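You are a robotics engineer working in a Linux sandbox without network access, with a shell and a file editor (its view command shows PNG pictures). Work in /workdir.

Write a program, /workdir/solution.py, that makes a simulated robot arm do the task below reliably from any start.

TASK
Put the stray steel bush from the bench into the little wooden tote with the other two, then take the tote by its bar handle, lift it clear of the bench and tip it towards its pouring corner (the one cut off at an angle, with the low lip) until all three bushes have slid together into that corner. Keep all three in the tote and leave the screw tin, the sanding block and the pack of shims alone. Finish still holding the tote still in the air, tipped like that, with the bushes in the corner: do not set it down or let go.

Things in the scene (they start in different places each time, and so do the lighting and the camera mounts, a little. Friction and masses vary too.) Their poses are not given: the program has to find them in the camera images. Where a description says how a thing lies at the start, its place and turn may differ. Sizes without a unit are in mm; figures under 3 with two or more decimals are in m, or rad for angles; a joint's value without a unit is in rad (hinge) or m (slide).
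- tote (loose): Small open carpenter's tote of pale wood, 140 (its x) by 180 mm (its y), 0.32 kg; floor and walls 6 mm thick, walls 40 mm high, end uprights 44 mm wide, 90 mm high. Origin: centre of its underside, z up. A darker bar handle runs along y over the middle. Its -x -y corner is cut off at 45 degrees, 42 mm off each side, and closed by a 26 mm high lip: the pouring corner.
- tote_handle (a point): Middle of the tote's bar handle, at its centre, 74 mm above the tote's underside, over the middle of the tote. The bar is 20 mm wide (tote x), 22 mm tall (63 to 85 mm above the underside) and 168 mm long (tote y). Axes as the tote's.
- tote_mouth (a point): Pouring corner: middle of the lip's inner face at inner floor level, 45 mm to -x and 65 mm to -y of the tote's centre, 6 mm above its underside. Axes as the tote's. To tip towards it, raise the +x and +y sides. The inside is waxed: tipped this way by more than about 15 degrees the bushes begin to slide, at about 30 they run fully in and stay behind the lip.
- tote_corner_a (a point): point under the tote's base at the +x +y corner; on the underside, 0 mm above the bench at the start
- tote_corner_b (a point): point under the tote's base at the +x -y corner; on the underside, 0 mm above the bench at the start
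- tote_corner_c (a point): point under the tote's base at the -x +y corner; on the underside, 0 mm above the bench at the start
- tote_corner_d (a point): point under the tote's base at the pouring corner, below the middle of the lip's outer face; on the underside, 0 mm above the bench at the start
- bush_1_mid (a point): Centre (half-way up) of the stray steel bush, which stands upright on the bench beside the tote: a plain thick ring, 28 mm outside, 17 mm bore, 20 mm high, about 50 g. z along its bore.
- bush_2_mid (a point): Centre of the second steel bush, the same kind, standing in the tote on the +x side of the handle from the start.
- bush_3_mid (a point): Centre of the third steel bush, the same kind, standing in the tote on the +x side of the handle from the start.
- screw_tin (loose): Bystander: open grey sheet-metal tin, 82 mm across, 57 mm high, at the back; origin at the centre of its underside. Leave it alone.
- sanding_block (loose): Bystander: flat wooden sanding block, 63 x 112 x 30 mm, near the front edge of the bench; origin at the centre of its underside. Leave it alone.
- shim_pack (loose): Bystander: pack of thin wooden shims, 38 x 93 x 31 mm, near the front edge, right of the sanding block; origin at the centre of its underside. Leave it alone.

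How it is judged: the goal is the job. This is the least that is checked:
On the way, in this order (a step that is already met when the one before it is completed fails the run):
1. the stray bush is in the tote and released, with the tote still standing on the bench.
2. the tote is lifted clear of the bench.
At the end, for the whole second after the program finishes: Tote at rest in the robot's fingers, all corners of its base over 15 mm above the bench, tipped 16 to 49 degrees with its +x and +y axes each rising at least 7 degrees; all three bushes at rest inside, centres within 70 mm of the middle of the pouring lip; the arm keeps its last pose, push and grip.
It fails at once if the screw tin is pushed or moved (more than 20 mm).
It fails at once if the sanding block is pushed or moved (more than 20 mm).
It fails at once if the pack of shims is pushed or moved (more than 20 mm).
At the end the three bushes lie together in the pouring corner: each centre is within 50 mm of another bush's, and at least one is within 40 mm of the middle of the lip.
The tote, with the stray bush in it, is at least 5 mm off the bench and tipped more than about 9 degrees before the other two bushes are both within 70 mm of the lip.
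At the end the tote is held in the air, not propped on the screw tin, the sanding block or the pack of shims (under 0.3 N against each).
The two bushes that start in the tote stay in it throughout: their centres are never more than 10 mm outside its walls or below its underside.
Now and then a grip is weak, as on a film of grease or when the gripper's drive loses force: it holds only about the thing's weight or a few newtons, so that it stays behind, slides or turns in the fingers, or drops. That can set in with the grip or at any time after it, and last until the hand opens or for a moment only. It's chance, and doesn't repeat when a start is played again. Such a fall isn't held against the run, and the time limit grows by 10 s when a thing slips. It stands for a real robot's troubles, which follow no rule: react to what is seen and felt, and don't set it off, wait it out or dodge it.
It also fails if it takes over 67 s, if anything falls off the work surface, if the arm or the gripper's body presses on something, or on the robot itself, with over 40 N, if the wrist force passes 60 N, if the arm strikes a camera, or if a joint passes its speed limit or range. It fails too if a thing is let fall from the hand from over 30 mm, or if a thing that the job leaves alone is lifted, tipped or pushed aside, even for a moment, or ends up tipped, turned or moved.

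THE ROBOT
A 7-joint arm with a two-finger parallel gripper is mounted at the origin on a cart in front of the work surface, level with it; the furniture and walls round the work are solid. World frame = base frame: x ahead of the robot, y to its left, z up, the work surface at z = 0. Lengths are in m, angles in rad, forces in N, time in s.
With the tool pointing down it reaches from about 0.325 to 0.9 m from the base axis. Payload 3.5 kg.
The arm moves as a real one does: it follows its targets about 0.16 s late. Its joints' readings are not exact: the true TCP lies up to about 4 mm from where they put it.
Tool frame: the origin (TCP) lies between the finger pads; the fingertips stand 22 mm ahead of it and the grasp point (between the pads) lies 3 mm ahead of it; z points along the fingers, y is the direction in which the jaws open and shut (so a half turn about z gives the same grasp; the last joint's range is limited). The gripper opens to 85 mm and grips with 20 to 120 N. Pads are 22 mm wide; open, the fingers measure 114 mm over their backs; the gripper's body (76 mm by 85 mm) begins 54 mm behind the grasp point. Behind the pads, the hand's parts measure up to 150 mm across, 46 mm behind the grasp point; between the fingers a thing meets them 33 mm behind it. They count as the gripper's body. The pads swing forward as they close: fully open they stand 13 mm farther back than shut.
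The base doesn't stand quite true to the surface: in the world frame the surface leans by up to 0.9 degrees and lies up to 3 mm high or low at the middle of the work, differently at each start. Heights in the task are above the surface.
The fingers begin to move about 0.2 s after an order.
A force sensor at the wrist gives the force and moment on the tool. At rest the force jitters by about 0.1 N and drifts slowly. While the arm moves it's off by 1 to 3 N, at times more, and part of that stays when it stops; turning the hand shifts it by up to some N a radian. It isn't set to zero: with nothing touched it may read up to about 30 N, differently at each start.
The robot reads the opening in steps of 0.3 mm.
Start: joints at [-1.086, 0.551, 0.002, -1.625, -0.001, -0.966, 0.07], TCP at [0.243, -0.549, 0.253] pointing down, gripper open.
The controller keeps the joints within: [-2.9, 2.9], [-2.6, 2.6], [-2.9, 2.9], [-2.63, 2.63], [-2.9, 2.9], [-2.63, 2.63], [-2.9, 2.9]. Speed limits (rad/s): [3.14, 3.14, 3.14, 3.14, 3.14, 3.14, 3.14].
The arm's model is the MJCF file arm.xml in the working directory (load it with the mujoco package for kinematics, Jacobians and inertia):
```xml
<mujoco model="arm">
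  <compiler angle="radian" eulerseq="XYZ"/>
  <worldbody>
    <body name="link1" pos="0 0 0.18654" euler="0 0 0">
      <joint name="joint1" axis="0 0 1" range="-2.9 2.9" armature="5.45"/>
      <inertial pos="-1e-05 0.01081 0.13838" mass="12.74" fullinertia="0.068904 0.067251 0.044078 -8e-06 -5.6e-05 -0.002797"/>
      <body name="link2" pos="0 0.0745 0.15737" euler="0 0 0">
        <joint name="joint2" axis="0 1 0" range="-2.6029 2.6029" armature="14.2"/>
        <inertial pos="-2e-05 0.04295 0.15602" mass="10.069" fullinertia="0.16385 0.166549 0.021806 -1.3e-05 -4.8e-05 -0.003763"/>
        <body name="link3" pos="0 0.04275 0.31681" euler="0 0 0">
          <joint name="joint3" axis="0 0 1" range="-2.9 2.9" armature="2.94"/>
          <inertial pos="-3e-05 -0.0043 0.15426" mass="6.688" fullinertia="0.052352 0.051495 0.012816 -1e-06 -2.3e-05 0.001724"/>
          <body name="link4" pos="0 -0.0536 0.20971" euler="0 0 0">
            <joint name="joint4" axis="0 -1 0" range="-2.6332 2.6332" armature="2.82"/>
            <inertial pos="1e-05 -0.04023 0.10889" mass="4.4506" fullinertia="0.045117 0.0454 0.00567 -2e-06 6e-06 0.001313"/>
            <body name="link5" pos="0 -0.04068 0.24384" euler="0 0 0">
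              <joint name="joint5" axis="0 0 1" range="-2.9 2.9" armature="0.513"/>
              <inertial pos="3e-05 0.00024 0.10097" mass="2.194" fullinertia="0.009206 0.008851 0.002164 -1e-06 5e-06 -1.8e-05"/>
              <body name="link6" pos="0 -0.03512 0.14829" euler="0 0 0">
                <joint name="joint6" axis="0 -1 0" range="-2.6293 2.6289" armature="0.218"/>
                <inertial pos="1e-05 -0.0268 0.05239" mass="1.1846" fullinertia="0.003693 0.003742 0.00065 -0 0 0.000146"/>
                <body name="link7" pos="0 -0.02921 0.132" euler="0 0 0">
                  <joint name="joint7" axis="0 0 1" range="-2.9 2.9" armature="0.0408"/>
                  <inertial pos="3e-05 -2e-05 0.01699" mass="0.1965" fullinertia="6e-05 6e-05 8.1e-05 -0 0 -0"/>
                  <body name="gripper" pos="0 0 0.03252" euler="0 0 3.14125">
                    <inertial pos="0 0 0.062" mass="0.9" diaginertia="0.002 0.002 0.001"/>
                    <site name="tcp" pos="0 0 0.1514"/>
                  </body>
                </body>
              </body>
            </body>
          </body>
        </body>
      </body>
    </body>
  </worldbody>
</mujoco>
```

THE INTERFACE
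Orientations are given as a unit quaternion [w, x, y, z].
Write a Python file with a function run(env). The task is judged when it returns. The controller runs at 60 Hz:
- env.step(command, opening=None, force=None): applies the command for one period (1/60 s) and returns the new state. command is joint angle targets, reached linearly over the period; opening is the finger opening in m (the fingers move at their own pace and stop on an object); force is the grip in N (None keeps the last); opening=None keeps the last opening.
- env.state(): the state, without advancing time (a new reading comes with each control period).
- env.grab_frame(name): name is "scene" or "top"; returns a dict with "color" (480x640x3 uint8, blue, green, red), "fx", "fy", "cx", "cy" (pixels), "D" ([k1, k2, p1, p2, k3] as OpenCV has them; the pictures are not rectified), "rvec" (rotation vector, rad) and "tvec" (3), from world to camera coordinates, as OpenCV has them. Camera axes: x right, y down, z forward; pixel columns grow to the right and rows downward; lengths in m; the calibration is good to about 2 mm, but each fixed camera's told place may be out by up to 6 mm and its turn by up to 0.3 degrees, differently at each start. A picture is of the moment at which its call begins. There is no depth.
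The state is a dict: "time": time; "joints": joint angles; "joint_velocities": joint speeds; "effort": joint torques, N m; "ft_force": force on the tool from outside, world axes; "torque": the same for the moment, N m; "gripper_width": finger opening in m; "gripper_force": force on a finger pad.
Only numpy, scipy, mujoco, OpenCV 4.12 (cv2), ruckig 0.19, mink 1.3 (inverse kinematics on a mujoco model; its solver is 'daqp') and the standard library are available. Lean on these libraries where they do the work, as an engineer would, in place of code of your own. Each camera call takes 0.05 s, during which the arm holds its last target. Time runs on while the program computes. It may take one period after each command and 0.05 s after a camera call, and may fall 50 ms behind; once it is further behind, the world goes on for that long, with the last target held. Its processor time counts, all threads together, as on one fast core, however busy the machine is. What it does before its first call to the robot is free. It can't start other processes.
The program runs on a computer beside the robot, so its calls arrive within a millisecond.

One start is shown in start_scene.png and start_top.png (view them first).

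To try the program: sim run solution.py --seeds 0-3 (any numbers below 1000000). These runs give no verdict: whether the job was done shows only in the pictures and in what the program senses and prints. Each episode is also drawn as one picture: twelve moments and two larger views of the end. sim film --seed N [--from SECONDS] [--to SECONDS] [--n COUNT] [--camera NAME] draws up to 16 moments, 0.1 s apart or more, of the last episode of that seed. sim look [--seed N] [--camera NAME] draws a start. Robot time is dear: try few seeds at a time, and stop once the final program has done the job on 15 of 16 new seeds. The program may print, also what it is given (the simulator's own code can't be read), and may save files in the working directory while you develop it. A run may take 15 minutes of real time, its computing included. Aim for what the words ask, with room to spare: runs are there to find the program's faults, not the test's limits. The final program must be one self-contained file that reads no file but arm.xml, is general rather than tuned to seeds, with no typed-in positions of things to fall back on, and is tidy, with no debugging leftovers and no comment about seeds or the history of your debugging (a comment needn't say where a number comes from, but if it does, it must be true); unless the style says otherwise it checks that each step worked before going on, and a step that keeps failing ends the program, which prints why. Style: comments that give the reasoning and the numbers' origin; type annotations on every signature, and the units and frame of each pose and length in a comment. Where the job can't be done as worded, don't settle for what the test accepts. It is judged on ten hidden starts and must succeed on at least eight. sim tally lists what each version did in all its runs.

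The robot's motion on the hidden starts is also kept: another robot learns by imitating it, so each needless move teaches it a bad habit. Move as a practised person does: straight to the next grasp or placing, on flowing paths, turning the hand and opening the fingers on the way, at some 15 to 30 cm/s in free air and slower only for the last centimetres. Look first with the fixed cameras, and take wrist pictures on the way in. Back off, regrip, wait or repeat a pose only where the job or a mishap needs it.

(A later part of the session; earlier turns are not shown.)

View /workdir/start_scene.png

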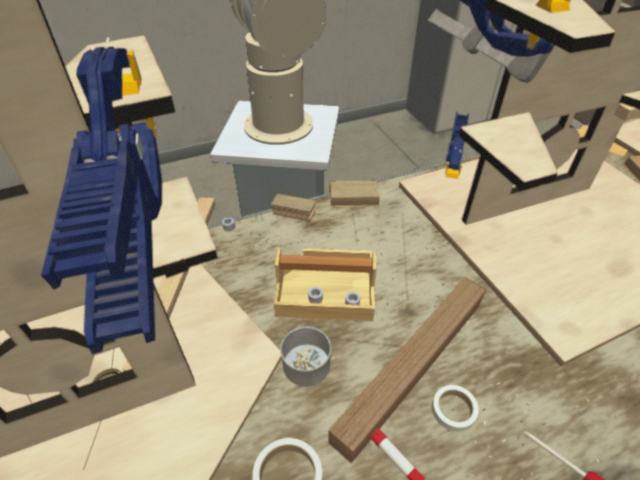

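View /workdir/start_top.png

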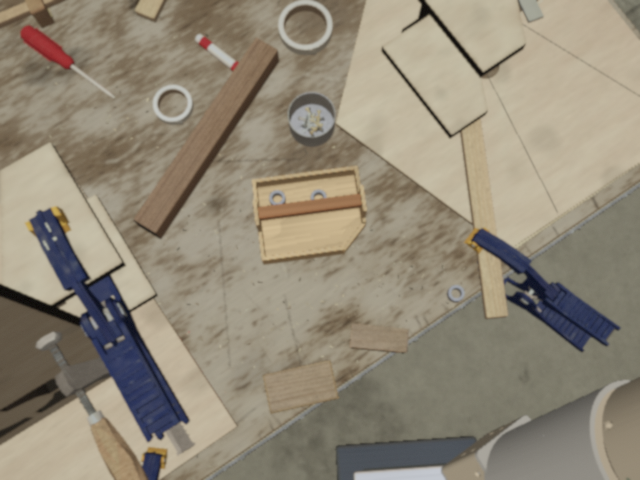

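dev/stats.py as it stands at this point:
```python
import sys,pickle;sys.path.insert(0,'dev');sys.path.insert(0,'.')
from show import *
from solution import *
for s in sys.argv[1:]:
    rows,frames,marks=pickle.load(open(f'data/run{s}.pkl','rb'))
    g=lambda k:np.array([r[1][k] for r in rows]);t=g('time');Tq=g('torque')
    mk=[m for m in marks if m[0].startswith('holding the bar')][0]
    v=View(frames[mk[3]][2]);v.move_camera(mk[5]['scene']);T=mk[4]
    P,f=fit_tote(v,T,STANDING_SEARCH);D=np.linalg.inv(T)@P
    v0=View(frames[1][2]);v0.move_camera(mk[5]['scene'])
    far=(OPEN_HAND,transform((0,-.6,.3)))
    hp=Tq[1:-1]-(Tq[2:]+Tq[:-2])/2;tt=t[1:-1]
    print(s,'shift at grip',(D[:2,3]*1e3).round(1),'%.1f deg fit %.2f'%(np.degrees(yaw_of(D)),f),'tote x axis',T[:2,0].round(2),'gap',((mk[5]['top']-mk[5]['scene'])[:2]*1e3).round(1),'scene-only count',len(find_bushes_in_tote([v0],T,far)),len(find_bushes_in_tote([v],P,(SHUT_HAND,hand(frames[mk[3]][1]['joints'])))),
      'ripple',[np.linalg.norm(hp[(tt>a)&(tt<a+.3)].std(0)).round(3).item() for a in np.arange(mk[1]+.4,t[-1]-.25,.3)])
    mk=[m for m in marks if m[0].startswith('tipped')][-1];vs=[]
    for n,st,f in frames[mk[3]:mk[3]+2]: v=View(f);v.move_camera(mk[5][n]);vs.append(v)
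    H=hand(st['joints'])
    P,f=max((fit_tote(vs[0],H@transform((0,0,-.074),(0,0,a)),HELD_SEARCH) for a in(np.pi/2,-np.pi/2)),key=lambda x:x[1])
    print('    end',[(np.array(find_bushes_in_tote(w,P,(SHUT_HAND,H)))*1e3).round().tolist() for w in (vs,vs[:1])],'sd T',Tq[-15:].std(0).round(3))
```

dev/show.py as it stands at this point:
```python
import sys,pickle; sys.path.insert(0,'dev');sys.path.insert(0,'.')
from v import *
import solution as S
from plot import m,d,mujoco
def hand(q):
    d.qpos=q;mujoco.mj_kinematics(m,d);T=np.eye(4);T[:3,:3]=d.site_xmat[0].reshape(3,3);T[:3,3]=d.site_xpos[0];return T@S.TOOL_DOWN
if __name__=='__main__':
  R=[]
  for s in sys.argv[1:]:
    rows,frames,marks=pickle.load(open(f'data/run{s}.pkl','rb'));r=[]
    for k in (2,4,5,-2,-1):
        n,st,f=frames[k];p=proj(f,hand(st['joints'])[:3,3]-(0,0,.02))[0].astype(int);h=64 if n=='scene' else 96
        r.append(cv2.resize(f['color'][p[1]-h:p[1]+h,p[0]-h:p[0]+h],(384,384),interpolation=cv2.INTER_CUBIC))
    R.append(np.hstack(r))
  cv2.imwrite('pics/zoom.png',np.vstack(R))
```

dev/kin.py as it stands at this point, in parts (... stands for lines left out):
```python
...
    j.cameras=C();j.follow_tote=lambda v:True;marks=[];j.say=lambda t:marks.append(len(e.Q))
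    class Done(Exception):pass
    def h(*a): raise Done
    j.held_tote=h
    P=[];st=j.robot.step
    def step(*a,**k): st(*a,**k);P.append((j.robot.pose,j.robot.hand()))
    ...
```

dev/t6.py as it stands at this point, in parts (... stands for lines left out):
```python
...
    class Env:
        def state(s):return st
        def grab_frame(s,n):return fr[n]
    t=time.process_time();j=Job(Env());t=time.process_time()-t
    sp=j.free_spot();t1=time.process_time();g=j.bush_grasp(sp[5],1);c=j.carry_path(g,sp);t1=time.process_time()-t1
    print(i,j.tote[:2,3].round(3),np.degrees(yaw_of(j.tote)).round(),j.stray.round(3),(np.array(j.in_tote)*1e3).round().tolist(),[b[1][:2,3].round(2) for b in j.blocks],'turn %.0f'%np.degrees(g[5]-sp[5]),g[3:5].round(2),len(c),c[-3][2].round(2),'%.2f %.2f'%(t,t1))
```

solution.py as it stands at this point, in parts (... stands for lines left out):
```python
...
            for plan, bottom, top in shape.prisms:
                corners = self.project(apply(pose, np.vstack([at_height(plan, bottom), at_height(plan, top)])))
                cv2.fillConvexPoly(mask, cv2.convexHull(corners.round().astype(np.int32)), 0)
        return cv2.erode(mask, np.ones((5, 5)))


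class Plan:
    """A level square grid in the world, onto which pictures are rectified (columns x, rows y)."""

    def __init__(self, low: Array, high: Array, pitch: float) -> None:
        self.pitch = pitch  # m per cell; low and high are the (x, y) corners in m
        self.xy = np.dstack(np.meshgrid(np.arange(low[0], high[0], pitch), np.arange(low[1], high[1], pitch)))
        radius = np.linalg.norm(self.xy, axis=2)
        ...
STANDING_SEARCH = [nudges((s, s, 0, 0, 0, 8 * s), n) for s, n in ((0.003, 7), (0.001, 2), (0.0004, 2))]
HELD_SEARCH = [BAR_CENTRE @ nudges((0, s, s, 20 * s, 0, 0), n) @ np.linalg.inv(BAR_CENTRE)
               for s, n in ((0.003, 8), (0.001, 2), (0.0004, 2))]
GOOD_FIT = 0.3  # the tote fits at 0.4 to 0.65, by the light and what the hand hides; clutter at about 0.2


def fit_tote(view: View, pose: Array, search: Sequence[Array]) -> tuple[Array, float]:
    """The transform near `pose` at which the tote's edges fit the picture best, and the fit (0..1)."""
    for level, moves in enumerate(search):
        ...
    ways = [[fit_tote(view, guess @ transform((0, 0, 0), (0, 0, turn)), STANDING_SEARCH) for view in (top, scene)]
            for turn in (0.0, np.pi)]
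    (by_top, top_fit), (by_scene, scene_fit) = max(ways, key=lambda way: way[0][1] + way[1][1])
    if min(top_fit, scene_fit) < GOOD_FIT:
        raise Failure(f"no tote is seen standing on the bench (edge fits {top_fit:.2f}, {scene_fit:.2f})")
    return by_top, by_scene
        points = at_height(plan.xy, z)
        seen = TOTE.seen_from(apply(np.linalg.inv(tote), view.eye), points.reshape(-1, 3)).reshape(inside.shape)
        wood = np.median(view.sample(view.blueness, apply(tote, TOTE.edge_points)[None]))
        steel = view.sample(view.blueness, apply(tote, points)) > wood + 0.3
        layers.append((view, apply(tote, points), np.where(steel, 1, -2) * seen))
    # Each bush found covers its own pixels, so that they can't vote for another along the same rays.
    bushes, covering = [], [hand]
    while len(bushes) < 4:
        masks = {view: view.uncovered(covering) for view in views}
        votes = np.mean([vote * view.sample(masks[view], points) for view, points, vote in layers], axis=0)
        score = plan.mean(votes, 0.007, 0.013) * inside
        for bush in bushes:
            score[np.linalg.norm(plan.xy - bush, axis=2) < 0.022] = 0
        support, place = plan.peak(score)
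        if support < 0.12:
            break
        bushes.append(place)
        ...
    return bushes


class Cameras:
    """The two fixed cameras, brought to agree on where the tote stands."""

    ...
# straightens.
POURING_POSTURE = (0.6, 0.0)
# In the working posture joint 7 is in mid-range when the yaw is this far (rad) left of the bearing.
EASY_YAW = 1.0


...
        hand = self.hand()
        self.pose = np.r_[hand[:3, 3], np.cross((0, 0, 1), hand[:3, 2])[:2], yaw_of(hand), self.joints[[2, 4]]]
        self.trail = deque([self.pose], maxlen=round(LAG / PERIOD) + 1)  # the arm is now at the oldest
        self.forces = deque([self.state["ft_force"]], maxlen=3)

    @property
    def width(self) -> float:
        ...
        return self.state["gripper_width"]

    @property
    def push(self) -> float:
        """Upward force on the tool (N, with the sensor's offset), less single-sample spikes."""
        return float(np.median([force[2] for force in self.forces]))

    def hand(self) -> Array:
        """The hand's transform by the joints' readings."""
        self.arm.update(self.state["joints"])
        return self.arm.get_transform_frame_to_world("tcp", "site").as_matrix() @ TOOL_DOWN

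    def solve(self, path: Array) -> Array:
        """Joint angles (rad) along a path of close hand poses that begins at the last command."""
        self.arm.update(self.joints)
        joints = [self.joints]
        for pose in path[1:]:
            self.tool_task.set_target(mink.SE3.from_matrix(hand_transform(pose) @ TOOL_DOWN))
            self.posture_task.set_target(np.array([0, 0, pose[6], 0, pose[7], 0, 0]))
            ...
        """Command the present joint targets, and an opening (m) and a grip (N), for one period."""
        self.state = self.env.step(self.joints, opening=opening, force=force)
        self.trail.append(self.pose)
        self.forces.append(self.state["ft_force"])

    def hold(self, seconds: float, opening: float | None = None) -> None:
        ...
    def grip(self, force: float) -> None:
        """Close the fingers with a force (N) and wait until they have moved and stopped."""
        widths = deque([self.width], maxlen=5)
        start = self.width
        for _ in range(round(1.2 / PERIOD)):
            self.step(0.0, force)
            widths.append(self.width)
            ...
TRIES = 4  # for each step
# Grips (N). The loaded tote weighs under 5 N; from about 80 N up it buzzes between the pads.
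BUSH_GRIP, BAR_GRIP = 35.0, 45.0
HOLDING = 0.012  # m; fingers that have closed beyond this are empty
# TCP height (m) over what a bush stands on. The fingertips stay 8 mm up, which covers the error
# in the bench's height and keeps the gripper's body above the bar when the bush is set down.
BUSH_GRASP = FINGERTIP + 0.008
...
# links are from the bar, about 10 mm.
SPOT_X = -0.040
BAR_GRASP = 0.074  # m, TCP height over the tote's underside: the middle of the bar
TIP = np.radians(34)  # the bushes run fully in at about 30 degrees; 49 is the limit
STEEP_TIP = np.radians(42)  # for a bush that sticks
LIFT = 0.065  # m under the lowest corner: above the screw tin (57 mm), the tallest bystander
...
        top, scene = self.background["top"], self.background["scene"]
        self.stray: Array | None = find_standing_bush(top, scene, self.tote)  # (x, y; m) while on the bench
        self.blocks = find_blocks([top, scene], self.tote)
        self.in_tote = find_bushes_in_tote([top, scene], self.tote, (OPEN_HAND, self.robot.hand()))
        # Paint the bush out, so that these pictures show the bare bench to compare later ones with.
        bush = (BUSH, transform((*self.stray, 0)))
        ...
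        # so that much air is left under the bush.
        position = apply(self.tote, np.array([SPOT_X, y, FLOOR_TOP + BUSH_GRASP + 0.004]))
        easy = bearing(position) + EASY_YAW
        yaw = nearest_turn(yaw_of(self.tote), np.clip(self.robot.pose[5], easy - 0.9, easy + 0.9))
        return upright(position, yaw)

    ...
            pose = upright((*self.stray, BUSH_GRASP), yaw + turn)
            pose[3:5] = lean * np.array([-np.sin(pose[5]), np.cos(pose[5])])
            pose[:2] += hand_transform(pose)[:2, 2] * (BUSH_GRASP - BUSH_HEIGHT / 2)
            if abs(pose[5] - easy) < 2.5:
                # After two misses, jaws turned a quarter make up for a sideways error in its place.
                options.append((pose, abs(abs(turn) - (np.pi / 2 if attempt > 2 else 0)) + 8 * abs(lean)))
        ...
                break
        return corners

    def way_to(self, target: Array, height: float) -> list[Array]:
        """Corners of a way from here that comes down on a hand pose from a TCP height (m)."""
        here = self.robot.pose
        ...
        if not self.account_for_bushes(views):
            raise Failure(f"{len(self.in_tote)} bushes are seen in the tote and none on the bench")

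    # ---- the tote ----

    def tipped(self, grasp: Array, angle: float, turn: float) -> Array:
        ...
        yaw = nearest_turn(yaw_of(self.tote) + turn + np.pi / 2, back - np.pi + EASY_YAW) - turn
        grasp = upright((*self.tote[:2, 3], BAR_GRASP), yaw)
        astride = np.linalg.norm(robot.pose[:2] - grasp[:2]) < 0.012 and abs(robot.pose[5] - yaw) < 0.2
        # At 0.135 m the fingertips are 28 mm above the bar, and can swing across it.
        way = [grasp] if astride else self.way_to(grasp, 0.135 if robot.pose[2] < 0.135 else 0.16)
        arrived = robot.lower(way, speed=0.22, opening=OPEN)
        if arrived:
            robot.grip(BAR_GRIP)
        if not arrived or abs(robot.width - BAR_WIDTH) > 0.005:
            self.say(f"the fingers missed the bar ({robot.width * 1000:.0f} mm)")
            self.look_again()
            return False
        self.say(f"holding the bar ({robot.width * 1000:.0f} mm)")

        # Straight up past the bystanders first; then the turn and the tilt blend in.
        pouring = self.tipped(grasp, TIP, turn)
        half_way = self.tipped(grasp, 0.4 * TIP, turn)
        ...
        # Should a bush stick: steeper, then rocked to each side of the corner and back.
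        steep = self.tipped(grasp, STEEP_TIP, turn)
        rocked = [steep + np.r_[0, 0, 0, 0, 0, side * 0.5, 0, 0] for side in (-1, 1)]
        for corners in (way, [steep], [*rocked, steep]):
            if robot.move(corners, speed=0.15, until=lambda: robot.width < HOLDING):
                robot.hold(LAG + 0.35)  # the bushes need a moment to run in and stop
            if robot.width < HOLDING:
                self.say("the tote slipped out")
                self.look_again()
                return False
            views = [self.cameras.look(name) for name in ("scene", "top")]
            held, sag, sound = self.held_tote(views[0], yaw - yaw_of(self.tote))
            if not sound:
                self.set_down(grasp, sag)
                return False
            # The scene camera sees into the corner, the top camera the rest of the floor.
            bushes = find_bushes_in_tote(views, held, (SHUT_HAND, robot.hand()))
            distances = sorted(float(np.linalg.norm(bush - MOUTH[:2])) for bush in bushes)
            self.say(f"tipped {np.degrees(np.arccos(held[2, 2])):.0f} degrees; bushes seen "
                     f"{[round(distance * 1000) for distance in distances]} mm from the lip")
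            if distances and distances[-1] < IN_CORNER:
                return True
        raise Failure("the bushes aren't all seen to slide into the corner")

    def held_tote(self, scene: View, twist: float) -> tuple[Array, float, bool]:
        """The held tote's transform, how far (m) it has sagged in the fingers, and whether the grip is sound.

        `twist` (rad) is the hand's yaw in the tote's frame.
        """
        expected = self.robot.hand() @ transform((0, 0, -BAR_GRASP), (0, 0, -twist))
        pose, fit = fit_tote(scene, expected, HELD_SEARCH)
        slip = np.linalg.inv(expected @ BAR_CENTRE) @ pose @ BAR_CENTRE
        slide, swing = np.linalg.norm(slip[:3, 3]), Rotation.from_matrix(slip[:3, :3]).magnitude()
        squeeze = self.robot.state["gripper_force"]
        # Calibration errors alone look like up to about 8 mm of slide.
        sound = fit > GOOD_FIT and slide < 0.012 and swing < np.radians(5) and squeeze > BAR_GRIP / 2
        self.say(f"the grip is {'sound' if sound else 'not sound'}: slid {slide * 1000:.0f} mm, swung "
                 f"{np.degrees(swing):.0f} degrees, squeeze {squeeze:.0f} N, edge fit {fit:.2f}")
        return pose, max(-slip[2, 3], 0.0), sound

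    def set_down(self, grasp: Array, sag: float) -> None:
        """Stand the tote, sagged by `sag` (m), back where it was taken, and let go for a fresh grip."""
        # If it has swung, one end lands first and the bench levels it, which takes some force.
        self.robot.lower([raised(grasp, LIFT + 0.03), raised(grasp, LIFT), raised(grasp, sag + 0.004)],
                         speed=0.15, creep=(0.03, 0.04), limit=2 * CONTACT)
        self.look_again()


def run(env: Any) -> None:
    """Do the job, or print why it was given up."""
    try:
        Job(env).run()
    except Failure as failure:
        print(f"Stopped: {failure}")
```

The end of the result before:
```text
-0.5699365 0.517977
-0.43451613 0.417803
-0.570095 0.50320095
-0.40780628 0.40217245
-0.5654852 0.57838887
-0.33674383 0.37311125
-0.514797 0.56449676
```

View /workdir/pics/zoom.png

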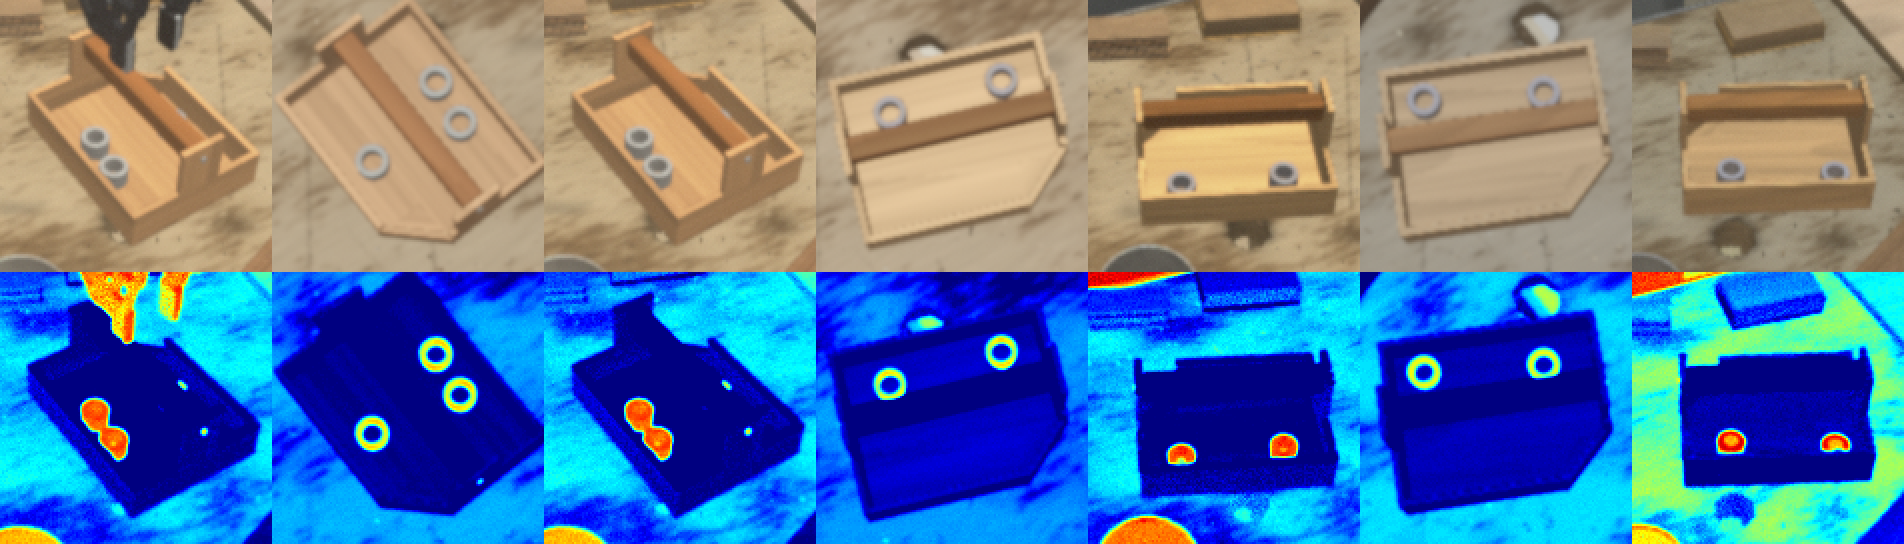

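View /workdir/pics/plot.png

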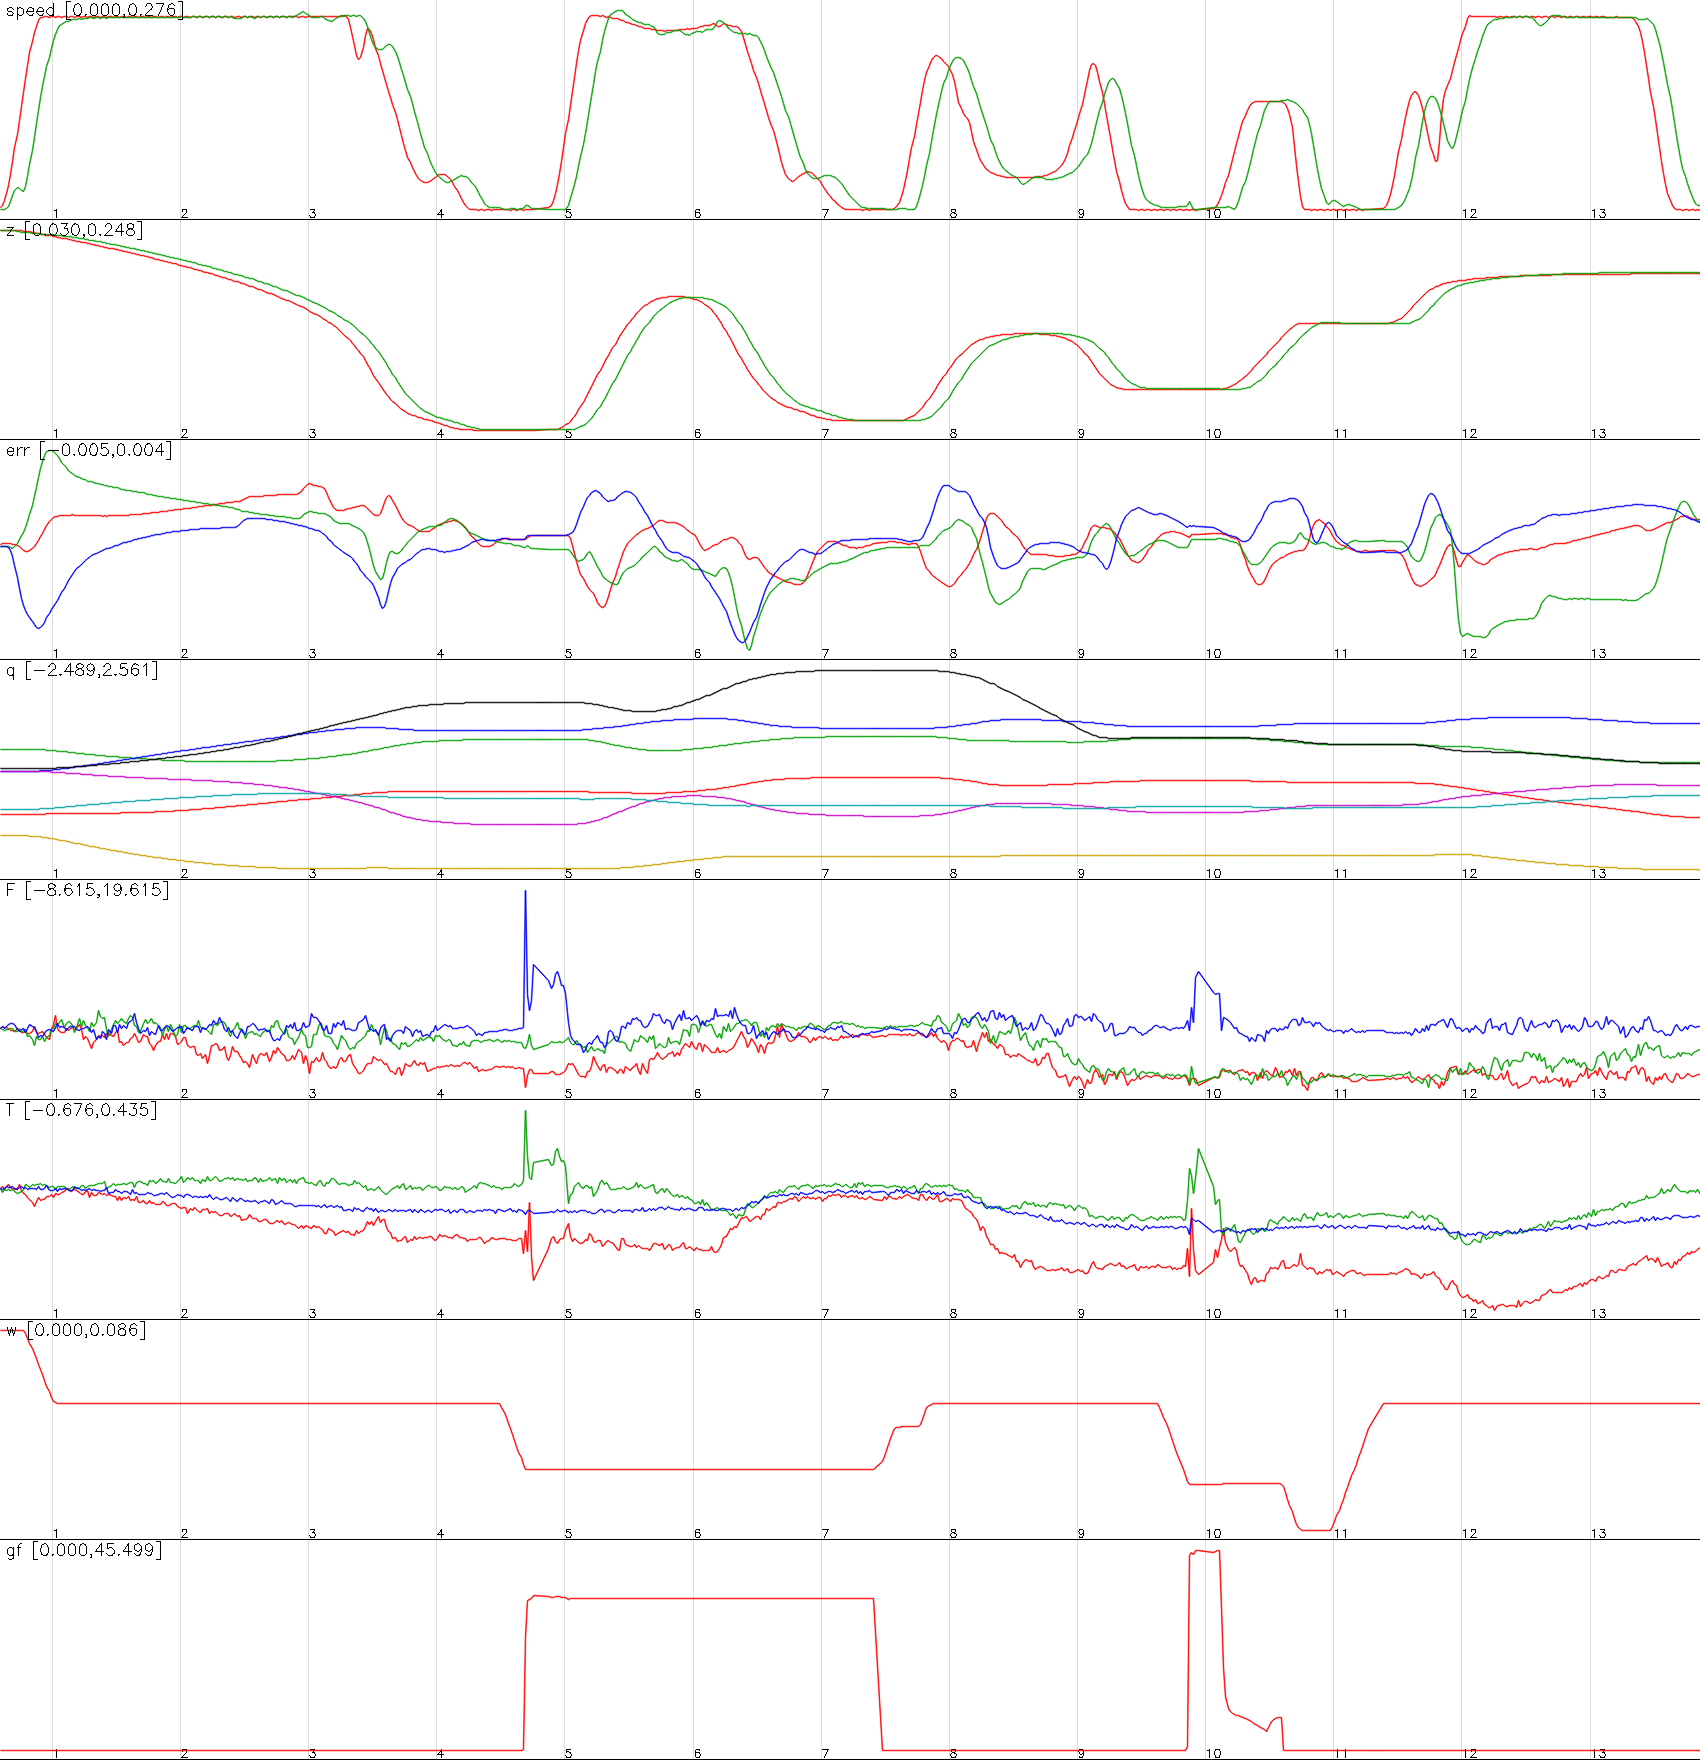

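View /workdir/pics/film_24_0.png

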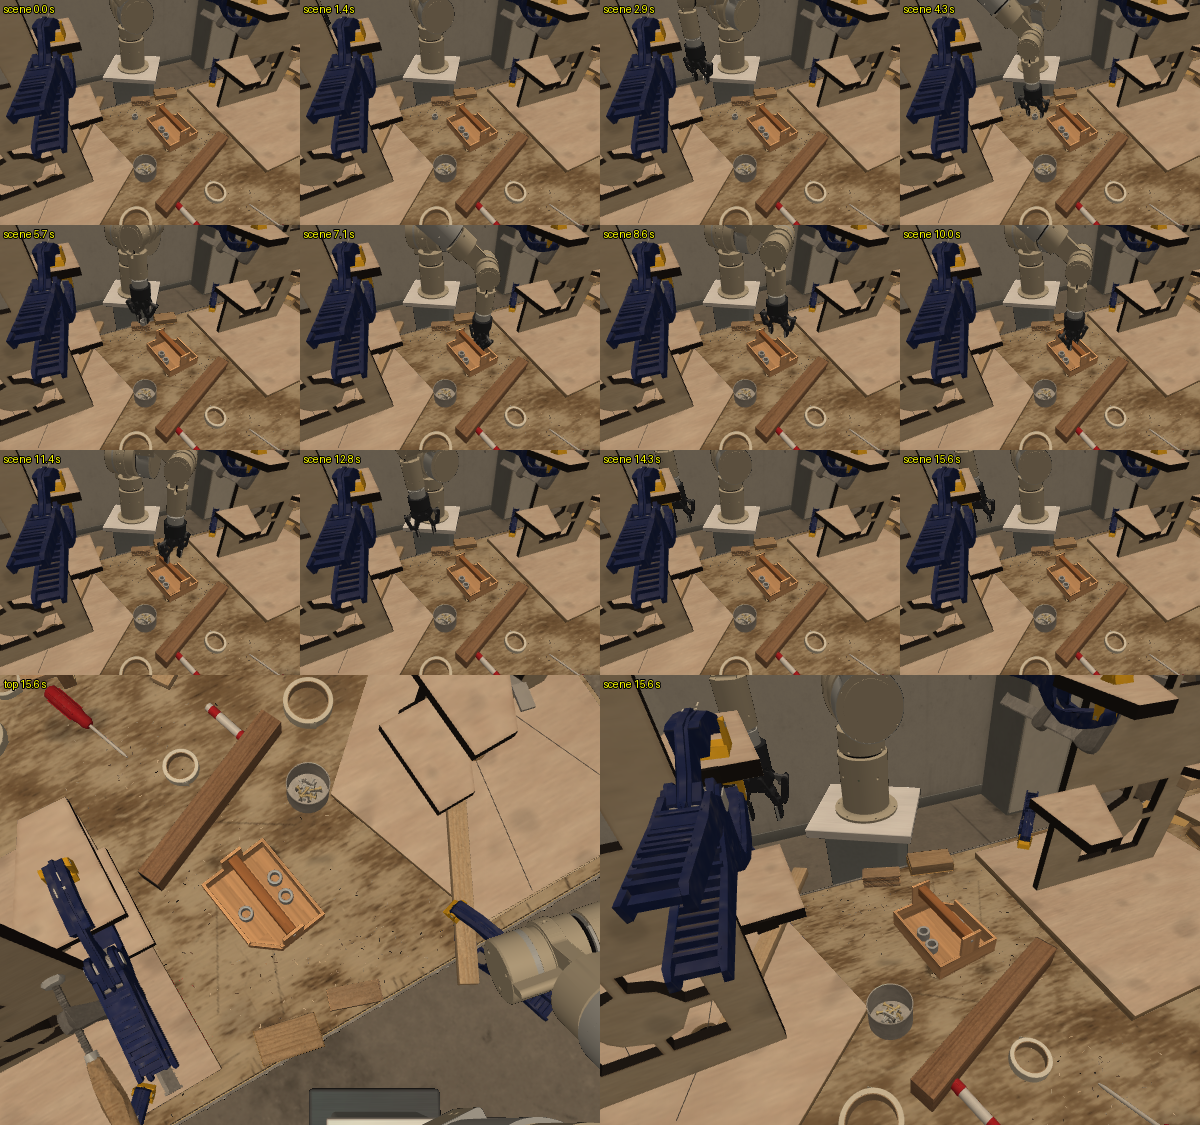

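```bash
cd /workdir; python - <<'E'
s=open('solution.py').read()
def rep(a,b):
    global s
    assert s.count(a)==1,a
    s=s.replace(a,b)
def between(a,b,new):
    global s
    i=s.index(a);j=s.index(b,i);s=s[:i]+new+s[j:]
rep("> wood + 0.3\n","> wood + STEEL_STEP\n")
rep("def fit_tote(",'''def fit_tote(''')
rep("GOOD_FIT = 0.3  # the tote fits at 0.4 to 0.65, by the light and what the hand hides; clutter at about 0.2",
"""# Edge fits: the standing tote gives 0.45 to 0.65, the tipped one 0.4 and up, clutter about 0.2.
STANDING_FIT, HELD_FIT = 0.4, 0.28
STEEL_STEP = 0.2  # about half of the 0.4 or more by which steel's blueness exceeds the tote's""")
rep("min(top_fit, scene_fit) < GOOD_FIT","min(top_fit, scene_fit) < STANDING_FIT")
rep("plan.mean(votes, 0.007, 0.013)","plan.mean(votes, BUSH_BORE_RADIUS, 0.013)")
rep("if support < 0.12:","if support < 0.1:  # a tenth of its room seen, and all of that steel")
rep('''        return cv2.erode(mask, np.ones((5, 5)))
''','''        return cv2.erode(mask, np.ones((5, 5)))

    def paint_out(self, thing: Placed) -> None:
        """Give a thing's pixels the blueness of the bench round it."""
        patch = cv2.dilate(1 - self.uncovered([thing]), np.ones((3, 3)))
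        border = cv2.dilate(patch, np.ones((7, 7))) > patch
        self.blueness[patch > 0] = np.median(self.blueness[border])
''')
rep("class Cameras:",'''def nothing_moved(first: View, second: View, tote: Array, hand: Placed) -> bool:
    """Whether the tote and the bushes in it are the same, to about a pixel, in two pictures."""
    changed = np.abs(cv2.blur(second.blueness - first.blueness, (3, 3))) > STEEL_STEP / 2
    return np.sum(changed * (1 - first.uncovered([(TOTE, tote)])) * first.uncovered([hand])) < 8  # pixels


class Cameras:''')
rep("EASY_YAW = 1.0","EASY_YAW = 1.2")
rep("easy - 0.9, easy + 0.9","easy - 1.0, easy + 1.0")
rep("abs(pose[5] - easy) < 2.5:","abs(pose[5] - easy) < 2.4:  # rad, within joint 7's range")
rep("TIP = np.radians(34)","TIP = np.radians(35)")
rep("""        self.forces = deque([self.state["ft_force"]], maxlen=3)
""","""        self.recent = deque([self.state], maxlen=3)  # for medians that ignore single-sample spikes
        self.grip_force = 0.0  # N, as last ordered
""")
between("    @property\n    def push","    def hand(",'''    @property
    def push(self) -> float:
        """Upward force on the tool (N, with the sensor's offset)."""
        return float(np.median([state["ft_force"][2] for state in self.recent]))

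    def empty(self) -> bool:
        """Whether the fingers have closed well past the thinnest thing they take, which is 20 mm."""
        return self.width < 0.012

    def slipping(self) -> bool:
        """Whether the fingers are empty or press with under half the force ordered."""
        return self.empty() or np.median([state["gripper_force"] for state in self.recent]) < self.grip_force / 2

''')
rep('self.forces.append(self.state["ft_force"])','self.recent.append(self.state)')
rep("        start = self.width\n","        start, self.grip_force = self.width, force\n")
rep("HOLDING = 0.012  # m; fingers that have closed beyond this are empty\n","")
between("        self.in_tote = find_bushes_in_tote([top","    def say",'''        self.in_tote: list[Array] = []  # (x, y; m, tote frame); only a mishap puts one in the stray's way
        for view in self.background.values():  # from here on they stand for the bare bench
            view.paint_out((BUSH, transform((*self.stray, 0))))
            view.paint_out((TOTE, self.tote))

''')
between("    def way_to(","    # ---- the tote",'''    def way_up(self, height: float) -> list[Array]:
        """Corners that take the hand straight up out of what is round it to a TCP height (m)."""
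        here = self.robot.pose
        rise = height - here[2]
        return [raised(here, rise / 2), leaning_right(raised(here, rise))] if rise > 0.02 else []

    def way_to(self, target: Array, height: float) -> list[Array]:
        """Corners of a way that comes down on a hand pose, from a TCP height (m) unless already over it."""
        here = self.robot.pose
        if np.linalg.norm(here[:2] - target[:2]) < 0.012 and abs(here[5] - target[5]) < 0.2:
            return [raised(target, max(here[2] - target[2], 0) / 2), target]
        return [*self.way_up(height), raised(target, height - target[2]), raised(target, 0.005), target]

    def put_bush_in_tote(self, attempt: int) -> None:
        """One try at moving the stray bush; afterwards `stray` is None or its new place."""
        robot = self.robot
        spot = self.free_spot()
        grasp = self.bush_grasp(spot[5], attempt)
        carry = self.carry_path(grasp, spot)
        robot.lower(self.way_to(grasp, 0.18), creep=(0.012, 0.06), opening=OPEN)
        if robot.pose[2] > grasp[2] + 0.006:
            return self.recover("the hand met something on its way down to the bush")
        robot.grip(BUSH_GRIP)
        if robot.empty():
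            return self.recover("the fingers closed on nothing")
        self.say(f"holding the bush ({robot.width * 1000:.0f} mm)")

        # If the grip weakens at lift-off the bush is best put back; later, best got into the tote.
        def losing_it() -> bool:
            return robot.empty() or (robot.slipping() and robot.pose[2] < 0.07
                                     and np.linalg.norm(robot.pose[:2] - grasp[:2]) < 0.015)

        arrived = robot.lower(carry, creep=(0.015, 0.05), until=losing_it)
        if robot.empty():
            return self.recover("the bush slipped out")
        if not arrived and np.linalg.norm(robot.pose[:2] - spot[:2]) > 0.03:
            if robot.pose[2] < 0.1:
                robot.lower([raised(grasp, 0.008)], creep=(0.015, 0.04), until=robot.empty)
            return self.recover("the grip on the bush is weak")
        self.settle_bush(spot)

        robot.hold(LAG, opening=0.044)  # 8 mm either side of the bush; the fingers move just after this
        if robot.empty():
            return self.recover("the bush slipped out")
        self.follow_tote(self.cameras.look("scene"))  # in case it was nudged
        robot.hold(0.1)
        self.stray = None
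        self.say("the bush stands in the tote")

    def settle_bush(self, spot: Array) -> None:
        """If the bush stopped on the wall or the bar, short of the spot, move over and go on down."""
        robot = self.robot
        for _ in range(TRIES):
            # A bush that has slid down the pads touches the floor up to 12 mm early.
            if robot.pose[2] < spot[2] + 0.012 or robot.empty():
                return
            on_wall = robot.pose[2] < spot[2] + WALL_TOP
            self.say(f"the bush met the tote's {'wall' if on_wall else 'bar'}; moving over")
            spot = np.r_[spot[:3] + self.tote[:3, 0] * (0.006 if on_wall else -0.006), spot[3:]]
            robot.lower([raised(robot.pose, 0.01), raised(spot, robot.pose[2] + 0.01 - spot[2]), spot],
                        speed=0.03, until=robot.empty)
        raise Failure("the bush won't go down into the tote")

    # ---- after a mishap ----

    def follow_tote(self, scene: View) -> bool:
        """Update the standing tote's transform, if it is seen near its last place."""
        pose, fit = fit_tote(scene, self.tote, STANDING_SEARCH)
        if fit > STANDING_FIT:
            self.tote = pose
        return fit > STANDING_FIT

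    def account_for_bushes(self, views: dict[str, View]) -> bool:
        """Find all three bushes in the tote, or else one on the bench."""
        hand = (OPEN_HAND, self.robot.hand())
        self.in_tote, self.stray = find_bushes_in_tote(list(views.values()), self.tote, hand), None
        for name, view in views.items():
            if len(self.in_tote) < 3 and self.stray is None:
                self.stray = find_fallen_bush(view, self.background[name], [hand, (TOTE, self.tote)], self.tote)
        return len(self.in_tote) >= 3 or self.stray is not None

    def recover(self, reason: str, bush_loose: bool = True) -> None:
        """Let go, and find the tote again and, if one may be loose, the bushes.

        The scene camera can mostly do that under the hand; only if not does the arm move aside.
        """
        robot = self.robot
        self.say(reason)
        robot.hold(0.4, opening=OPEN)  # for the fingers to open and what fell to come to rest
        if bush_loose and robot.pose[2] < 0.1:
            robot.move([leaning_right(raised(robot.pose, 0.11 - robot.pose[2]))])  # out of the line of sight
            robot.hold(LAG)
        scene = self.cameras.look("scene")
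        if self.follow_tote(scene) and (not bush_loose or self.account_for_bushes({"scene": scene})):
            return
        self.say("moving aside for the top camera")
        # Half-way back to the start the arm is out of that camera's view of the work.
        place = (self.start[:2] + self.tote[:2, 3]) / 2
        robot.move([*self.way_up(0.18), upright((*place, 0.2), robot.pose[5] + bearing(place) - bearing(robot.pose))])
        robot.hold(LAG)
        self.tote, views = self.cameras.survey()
        if not self.account_for_bushes(views):
            if len(self.in_tote) < 2:
                raise Failure("bushes are missing from the tote and none is seen on the bench")
            self.say("no bush is seen on the bench, so the third is taken to be hidden in the tote")

''')
between("        astride =","        # Straight up past",'''        # At 0.135 m the fingertips are 28 mm above the bar, and can swing across it.
        way = self.way_to(grasp, 0.135 if robot.pose[2] < 0.135 else 0.17)
        arrived = robot.lower(way, speed=0.22, opening=OPEN)
        if arrived:
            robot.grip(BAR_GRIP)
        if not arrived or abs(robot.width - BAR_WIDTH) > 0.005:
            self.recover(f"the fingers missed the bar (opening {robot.width * 1000:.0f} mm)")
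            return False
        self.say(f"holding the bar ({robot.width * 1000:.0f} mm)")

''')
between("        for corners in (way, [steep]","def run(env",'''        for corners in (way, [steep], [*rocked, steep]):
            arrived = robot.move(corners, speed=0.15, until=robot.slipping)
            robot.hold(LAG + 0.2 * arrived)
            held, slip, views = self.watch_held_tote(grasp, patience=8 if arrived else 1)
            slide, swing = np.linalg.norm(slip[:3, 3]), Rotation.from_matrix(slip[:3, :3]).magnitude()
            # Calibration errors alone can look like several millimetres of slide.
            if held is None or not arrived or robot.slipping() or slide > 0.012 or swing > np.radians(5):
                self.say(f"the grip failed: the tote slid {slide * 1000:.0f} mm and swung {np.degrees(swing):.0f} degrees")
                self.set_down(grasp, max(-slip[2, 3], 0.0))
                return False
            # The scene camera sees into the corner, the top camera the rest of the floor.
            bushes = find_bushes_in_tote(views, held, (SHUT_HAND, robot.hand()))
            distances = sorted(float(np.linalg.norm(bush - MOUTH[:2])) for bush in bushes)
            self.say(f"tipped {np.degrees(np.arccos(held[2, 2])):.0f} degrees (slid {slide * 1000:.0f} mm, swung "
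                     f"{np.degrees(swing):.0f}); bushes seen {[round(d * 1000) for d in distances]} mm from the lip")
            if distances and distances[-1] < IN_CORNER:
                return True
        raise Failure("the bushes aren't all seen to slide into the corner")

    def watch_held_tote(self, grasp: Array, patience: int) -> tuple[Array | None, Array, list[View]]:
        """Look at the tote taken at a grasp, up to `patience` times, until it and the bushes are still.

        Gives its transform (None if it isn't seen in the hand), the transform by which its bar has
        slipped (in the bar's own frame), and the last pictures.
        """
        robot = self.robot
        in_hand = np.linalg.inv(hand_transform(grasp)) @ self.tote
        scene = self.cameras.look("scene")
        for _ in range(patience):
            earlier, top = scene, self.cameras.look("top")
            robot.hold(0.1)
            scene = self.cameras.look("scene")
            if robot.slipping() or nothing_moved(earlier, scene, robot.hand() @ in_hand, (SHUT_HAND, robot.hand())):
                break
        expected = robot.hand() @ in_hand
        pose, fit = fit_tote(scene, expected, HELD_SEARCH)
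        robot.step()  # for fresh readings
        return pose if fit > HELD_FIT else None, np.linalg.inv(expected @ BAR_CENTRE) @ pose @ BAR_CENTRE, [scene, top]

    def set_down(self, grasp: Array, sag: float) -> None:
        """Stand the tote, which has sagged (m) in the fingers, back where it was taken, and let go."""
        robot = self.robot
        aloft = robot.pose[2] > grasp[2] + 0.055  # from here up it is being turned and tipped
        if not robot.empty():
            way = [raised(grasp, LIFT + 0.03), raised(grasp, LIFT)] * bool(aloft) + [raised(grasp, sag + 0.004)]
            # If it has swung, one end lands first and the bench levels it, which takes some force.
            robot.lower(way, speed=0.15, creep=(0.02, 0.03), until=robot.empty, limit=1.5 * CONTACT)
            robot.hold(LAG)
        fell = robot.empty() and np.linalg.norm(robot.pose[3:5]) > np.radians(5)
        if fell:
            self.tote = self.tote @ transform((0, 0, 0), (0, 0, robot.pose[5] - grasp[5]))
        self.recover("the tote fell" if fell else "the tote is on the bench; gripping afresh", bush_loose=fell)


''')
open('solution.py','w').write(s)
k=open('dev/kin.py').read()
k=k.replace("def h(*a)","def h(*a,**k)").replace("j.held_tote=h","j.watch_held_tote=h")
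open('dev/kin.py','w').write(k)
E
export OMP_NUM_THREADS=1 OPENBLAS_NUM_THREADS=1
sed -i 's/t=time.process_time()-t$/t=time.process_time()-t;j.in_tote=find_bushes_in_tote([j.cameras.look(n) for n in ("top","scene")],j.tote,(OPEN_HAND,j.robot.hand()));print([len(find_bushes_in_tote([j.cameras.look(n)],j.tote,(OPEN_HAND,j.robot.hand()))) for n in ("top","scene")],[find_fallen_bush(j.cameras.look(n),j.background[n],[(TOTE,j.tote)],j.tote)*1e3-j.stray*1e3 for n in ("top","scene")],end=" ")/' dev/t6.py; sed -i '1a import numpy;numpy.set_printoptions(precision=3,suppress=True)' dev/t6.py
python dev/t6.py | cut -c1-150;python dev/stats.py 5 11 14 | cut -c1-170; python dev/kin.py
python - <<'E'
import sys,pickle;sys.path.insert(0,'dev');sys.path.insert(0,'.')
from show import *
from solution import *
rows,frames,marks=pickle.load(open('data/runslip0.pkl','rb'));mk=marks[-1];vs=[]
for n,st,f in frames[-2:]: v=View(f);v.move_camera(mk[5][n]);vs.append(v)
print(find_bushes_in_tote(vs,mk[4],(OPEN_HAND,hand(st['joints']))))
E
```

```text
[2, 2] [array([ 1. , -0.5]), array([ 5. , -0.5])] 0 [0.529 0.272] -52.0 [0.466 0.102] [[38.0, -18.0], [42.0, 22.0]] [array([0.36, 0.11]), array([0.28,
[2, 3] [array([ 0.5, -1.5]), array([2.5, 0.5])] 1 [0.529 0.222] 45.0 [0.482 0.079] [[38.0, -54.0], [34.0, 54.0]] [array([0.39, 0.13]), array([0.3 , 0.
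[2, 2] [array([1.5, 0.5]), array([5.5, 2.5])] 2 [0.533 0.267] -39.0 [0.519 0.107] [[34.0, -26.0], [34.0, 50.0]] [array([0.36, 0.13]), array([0.3 , 0.2
[2, 2] [array([ 0.5, -0.5]), array([4.5, 1.5])] 3 [0.542 0.238] 13.0 [0.478 0.069] [[42.0, -50.0], [34.0, 46.0]] [array([0.39, 0.11]), array([0.32, 0.
[2, 2] [array([ 0.5, -1. ]), array([-7.5, -7. ])] 4 [0.526 0.262] -34.0 [0.498 0.013] [[34.0, 54.0], [42.0, -34.0]] [array([0.35, 0.11]), array([0.29,
[2, 2] [array([ 0., -2.]), array([-2., -4.])] 5 [0.533 0.296] -22.0 [0.443 0.032] [[30.0, -14.0], [38.0, 66.0]] [array([0.39, 0.1 ]), array([0.29, 0.2
[2, 2] [array([2., 0.]), array([0., 0.])] 6 [0.513 0.292] 10.0 [0.507 0.088] [[34.0, -42.0], [42.0, 58.0]] [array([0.38, 0.12]), array([0.32, 0.28])] 
[2, 2] [array([ 0.5, -1. ]), array([-1.5, -1. ])] 7 [0.523 0.282] -36.0 [0.428 0.057] [[34.0, 42.0], [42.0, -38.0]] [array([0.35, 0.11]), array([0.29,
[2, 3] [array([ 0., -1.]), array([-6., -1.])] 8 [0.506 0.267] 35.0 [0.476 0.018] [[30.0, 30.0], [30.0, -34.0]] [array([0.36, 0.1 ]), array([0.3 , 0.22
[2, 2] [array([ 1.5, -0.5]), array([-0.5, -0.5])] 9 [0.519 0.282] 27.0 [0.542 0.041] [[30.0, -38.0], [30.0, 58.0]] [array([0.39, 0.1 ]), array([0.32, 
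[2, 2] [array([1., 0.]), array([3., 0.])] 10 [0.537 0.208] -33.0 [ 0.456 -0.014] [[38.0, 54.0], [34.0, -18.0]] [array([0.38, 0.14]), array([0.29, 0.25
[2, 2] [array([1.5, 0. ]), array([1.5, 0. ])] 11 [0.455 0.252] -47.0 [0.441 0.066] [[46.0, -30.0], [42.0, 34.0]] [array([0.35, 0.11]), array([0.29, 0.
[2, 2] [array([1.5, 0. ]), array([-10.5,  -4. ])] 12 [0.526 0.265] -39.0 [ 0.435 -0.011] [[30.0, 34.0], [46.0, -22.0]] [array([0.37, 0.14]), array([0.
[2, 2] [array([0.5, 0.5]), array([0.5, 0.5])] 13 [0.502 0.236] 9.0 [0.461 0.028] [[38.0, 26.0], [46.0, -30.0]] [array([0.37, 0.11]), array([0.3 , 0.24
[2, 2] [array([ 1.5, -1. ]), array([ 1.5, -1. ])] 14 [0.518 0.274] 48.0 [0.547 0.037] [[38.0, -34.0], [38.0, 54.0]] [array([0.4 , 0.13]), array([0.31,
[2, 2] [array([ 0.5, -0.5]), array([2.5, 3.5])] 15 [0.57  0.159] -21.0 [0.427 0.019] [[30.0, 50.0], [34.0, -34.0]] [array([0.45, 0.22]), array([0.34, 
5 shift at grip [2.  0.6] 0.3 deg fit 0.56 tote x axis [ 0.93 -0.37] gap [-2.3 -2.7] scene-only count 2 3 ripple [0.031, 0.051, 0.031, 0.024, 0.13, 0.025, 0.015, 0.016, 0
    end [[[-50.0, -42.0], [-50.0, -18.0], [-14.0, -66.0]], [[-50.0, -42.0], [-50.0, -18.0], [-14.0, -66.0]]] sd T [0.006 0.006 0.006]
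11 shift at grip [-0.6  0.4] 0.0 deg fit 0.49 tote x axis [ 0.68 -0.74] gap [ 6.7 -1.5] scene-only count 2 2 ripple [0.016, 0.043, 0.017, 0.017, 0.049, 0.067, 0.024, 0.02
    end [[[-50.0, -42.0], [-22.0, -70.0]], [[-50.0, -42.0], [-22.0, -70.0]]] sd T [0.015 0.011 0.01 ]
14 shift at grip [ 4.6 -0. ] -0.2 deg fit 0.48 tote x axis [0.68 0.74] gap [ 3.4 -4.9] scene-only count 2 2 ripple [0.022, 0.031, 0.016, 0.021, 0.128, 0.034]
    end [[[-26.0, -66.0], [-50.0, -42.0]], [[-26.0, -66.0], [-50.0, -42.0]]] sd T [0.008 0.008 0.006]
[  0.53   0.31 -55.     0.47   0.1 ] t 11.7 119 6_0/Rup  27 5_1/Lclamp  25 5_1/Lclamp  47 5_1/Lclamp | v 1.7 q5 -1.3 q7 -1.1..0.9 q6 0.00 q4 -2.46 err 0.2 apex 0.175 gap 10
[  0.45   0.27 -50.     0.46   0.05] t 11.8 113 per_0/Rlow  40 5_1/Lclamp  39 5_1/Lclamp  51 5_1/Lclamp | v 1.8 q5 -1.4 q7 -1.1..1.0 q6 0.00 q4 -2.52 err 0.2 apex 0.175 gap 10
[  0.53   0.31 -25.     0.44   0.  ] t 11.1 124 6_0/Rup  38 5_1/Lclamp  34 5_1/Lclamp  47 5_1/Lclamp | v 1.7 q5 -1.4 q7 -1.1..2.1 q6 0.00 q4 -2.57 err 0.2 apex 0.146 gap 10
[ 0.52  0.3  10.    0.51  0.09] t 10.8  82 per_0/Rlow  62 5_1/Lclamp  55 5_1/Lclamp  52 5_1/Lclamp | v 1.7 q5 -1.3 q7 -1.2..1.5 q6 0.00 q4 -2.42 err 0.2 apex 0.146 gap 10
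[ 0.52  0.3  52.    0.56  0.04] t 10.7  18 per_0/Rlow  25 6_0/Rlow  55 5_1/Lclamp  52 5_1/Lclamp | v 1.7 q5 -1.2 q7 -1.4..0.8 q6 0.00 q4 -2.40 err 0.1 apex 0.116 gap 11
[ 0.58  0.16 50.    0.43  0.02] t 10.3 136 per_0/Rlow  57 6_0/Rup  48 6_0/Rup  79 per_0/Rlow | v 1.7 q5 -1.5 q7 -1.4..1.0 q6 0.00 q4 -2.60 err 0.3 apex 0.116 gap 11
[  0.58   0.16 -50.     0.42  -0.02] t 10.7 143 6_0/Rup  75 6_0/Rup  87 4_1/Rup  87 4_1/Rup | v 1.7 q5 -1.5 q7 -1.1..2.4 q6 0.00 q4 -2.60 err 0.1 apex 0.146 gap 10
[ 0.45  0.2  45.    0.55  0.02] t 10.6  18 per_0/Rlow  23 per_0/Rlow 111 5_1/Lclamp 105 5_1/Lclamp | v 1.7 q5 -1.4 q7 -1.3..1.1 q6 0.00 q4 -2.55 err 0.1 apex 0.145 gap 11
[  0.57   0.3  -50.     0.57   0.06] t 11.7  18 per_0/Rlow  30 per_0/Rlow  46 5_1/Lclamp  64 5_1/Lup | v 1.7 q5 -1.2 q7 -1.2..0.8 q6 0.00 q4 -2.27 err 0.1 apex 0.175 gap 10
[ 0.57  0.3  30.    0.5  -0.01] t 10.6  64 6_0/Rup  61 per_0/Rlow  71 5_1/Lup  65 5_1/Lup | v 1.7 q5 -1.3 q7 -1.5..1.0 q6 0.05 q4 -2.40 err 0.1 apex 0.116 gap 11
[0.45 0.22 0.   0.48 0.06] t 11.0  98 per_0/Rlow  98 6_0/Rlow  95 5_1/Lclamp  89 5_1/Lclamp | v 1.7 q5 -1.3 q7 -1.1..2.6 q6 0.00 q4 -2.54 err 0.1 apex 0.175 gap 10
[ 0.54  0.24 13.    0.48  0.07] t 10.3 102 6_0/Rlow 102 6_0/Rlow 110 5_1/Lclamp 107 5_1/Lclamp | v 1.7 q5 -1.3 q7 -1.4..1.4 q6 0.00 q4 -2.45 err 0.2 apex 0.116 gap 10
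[array([ 0.038, -0.018]), array([0.042, 0.022]), array([-0.038,  0.002])]
```

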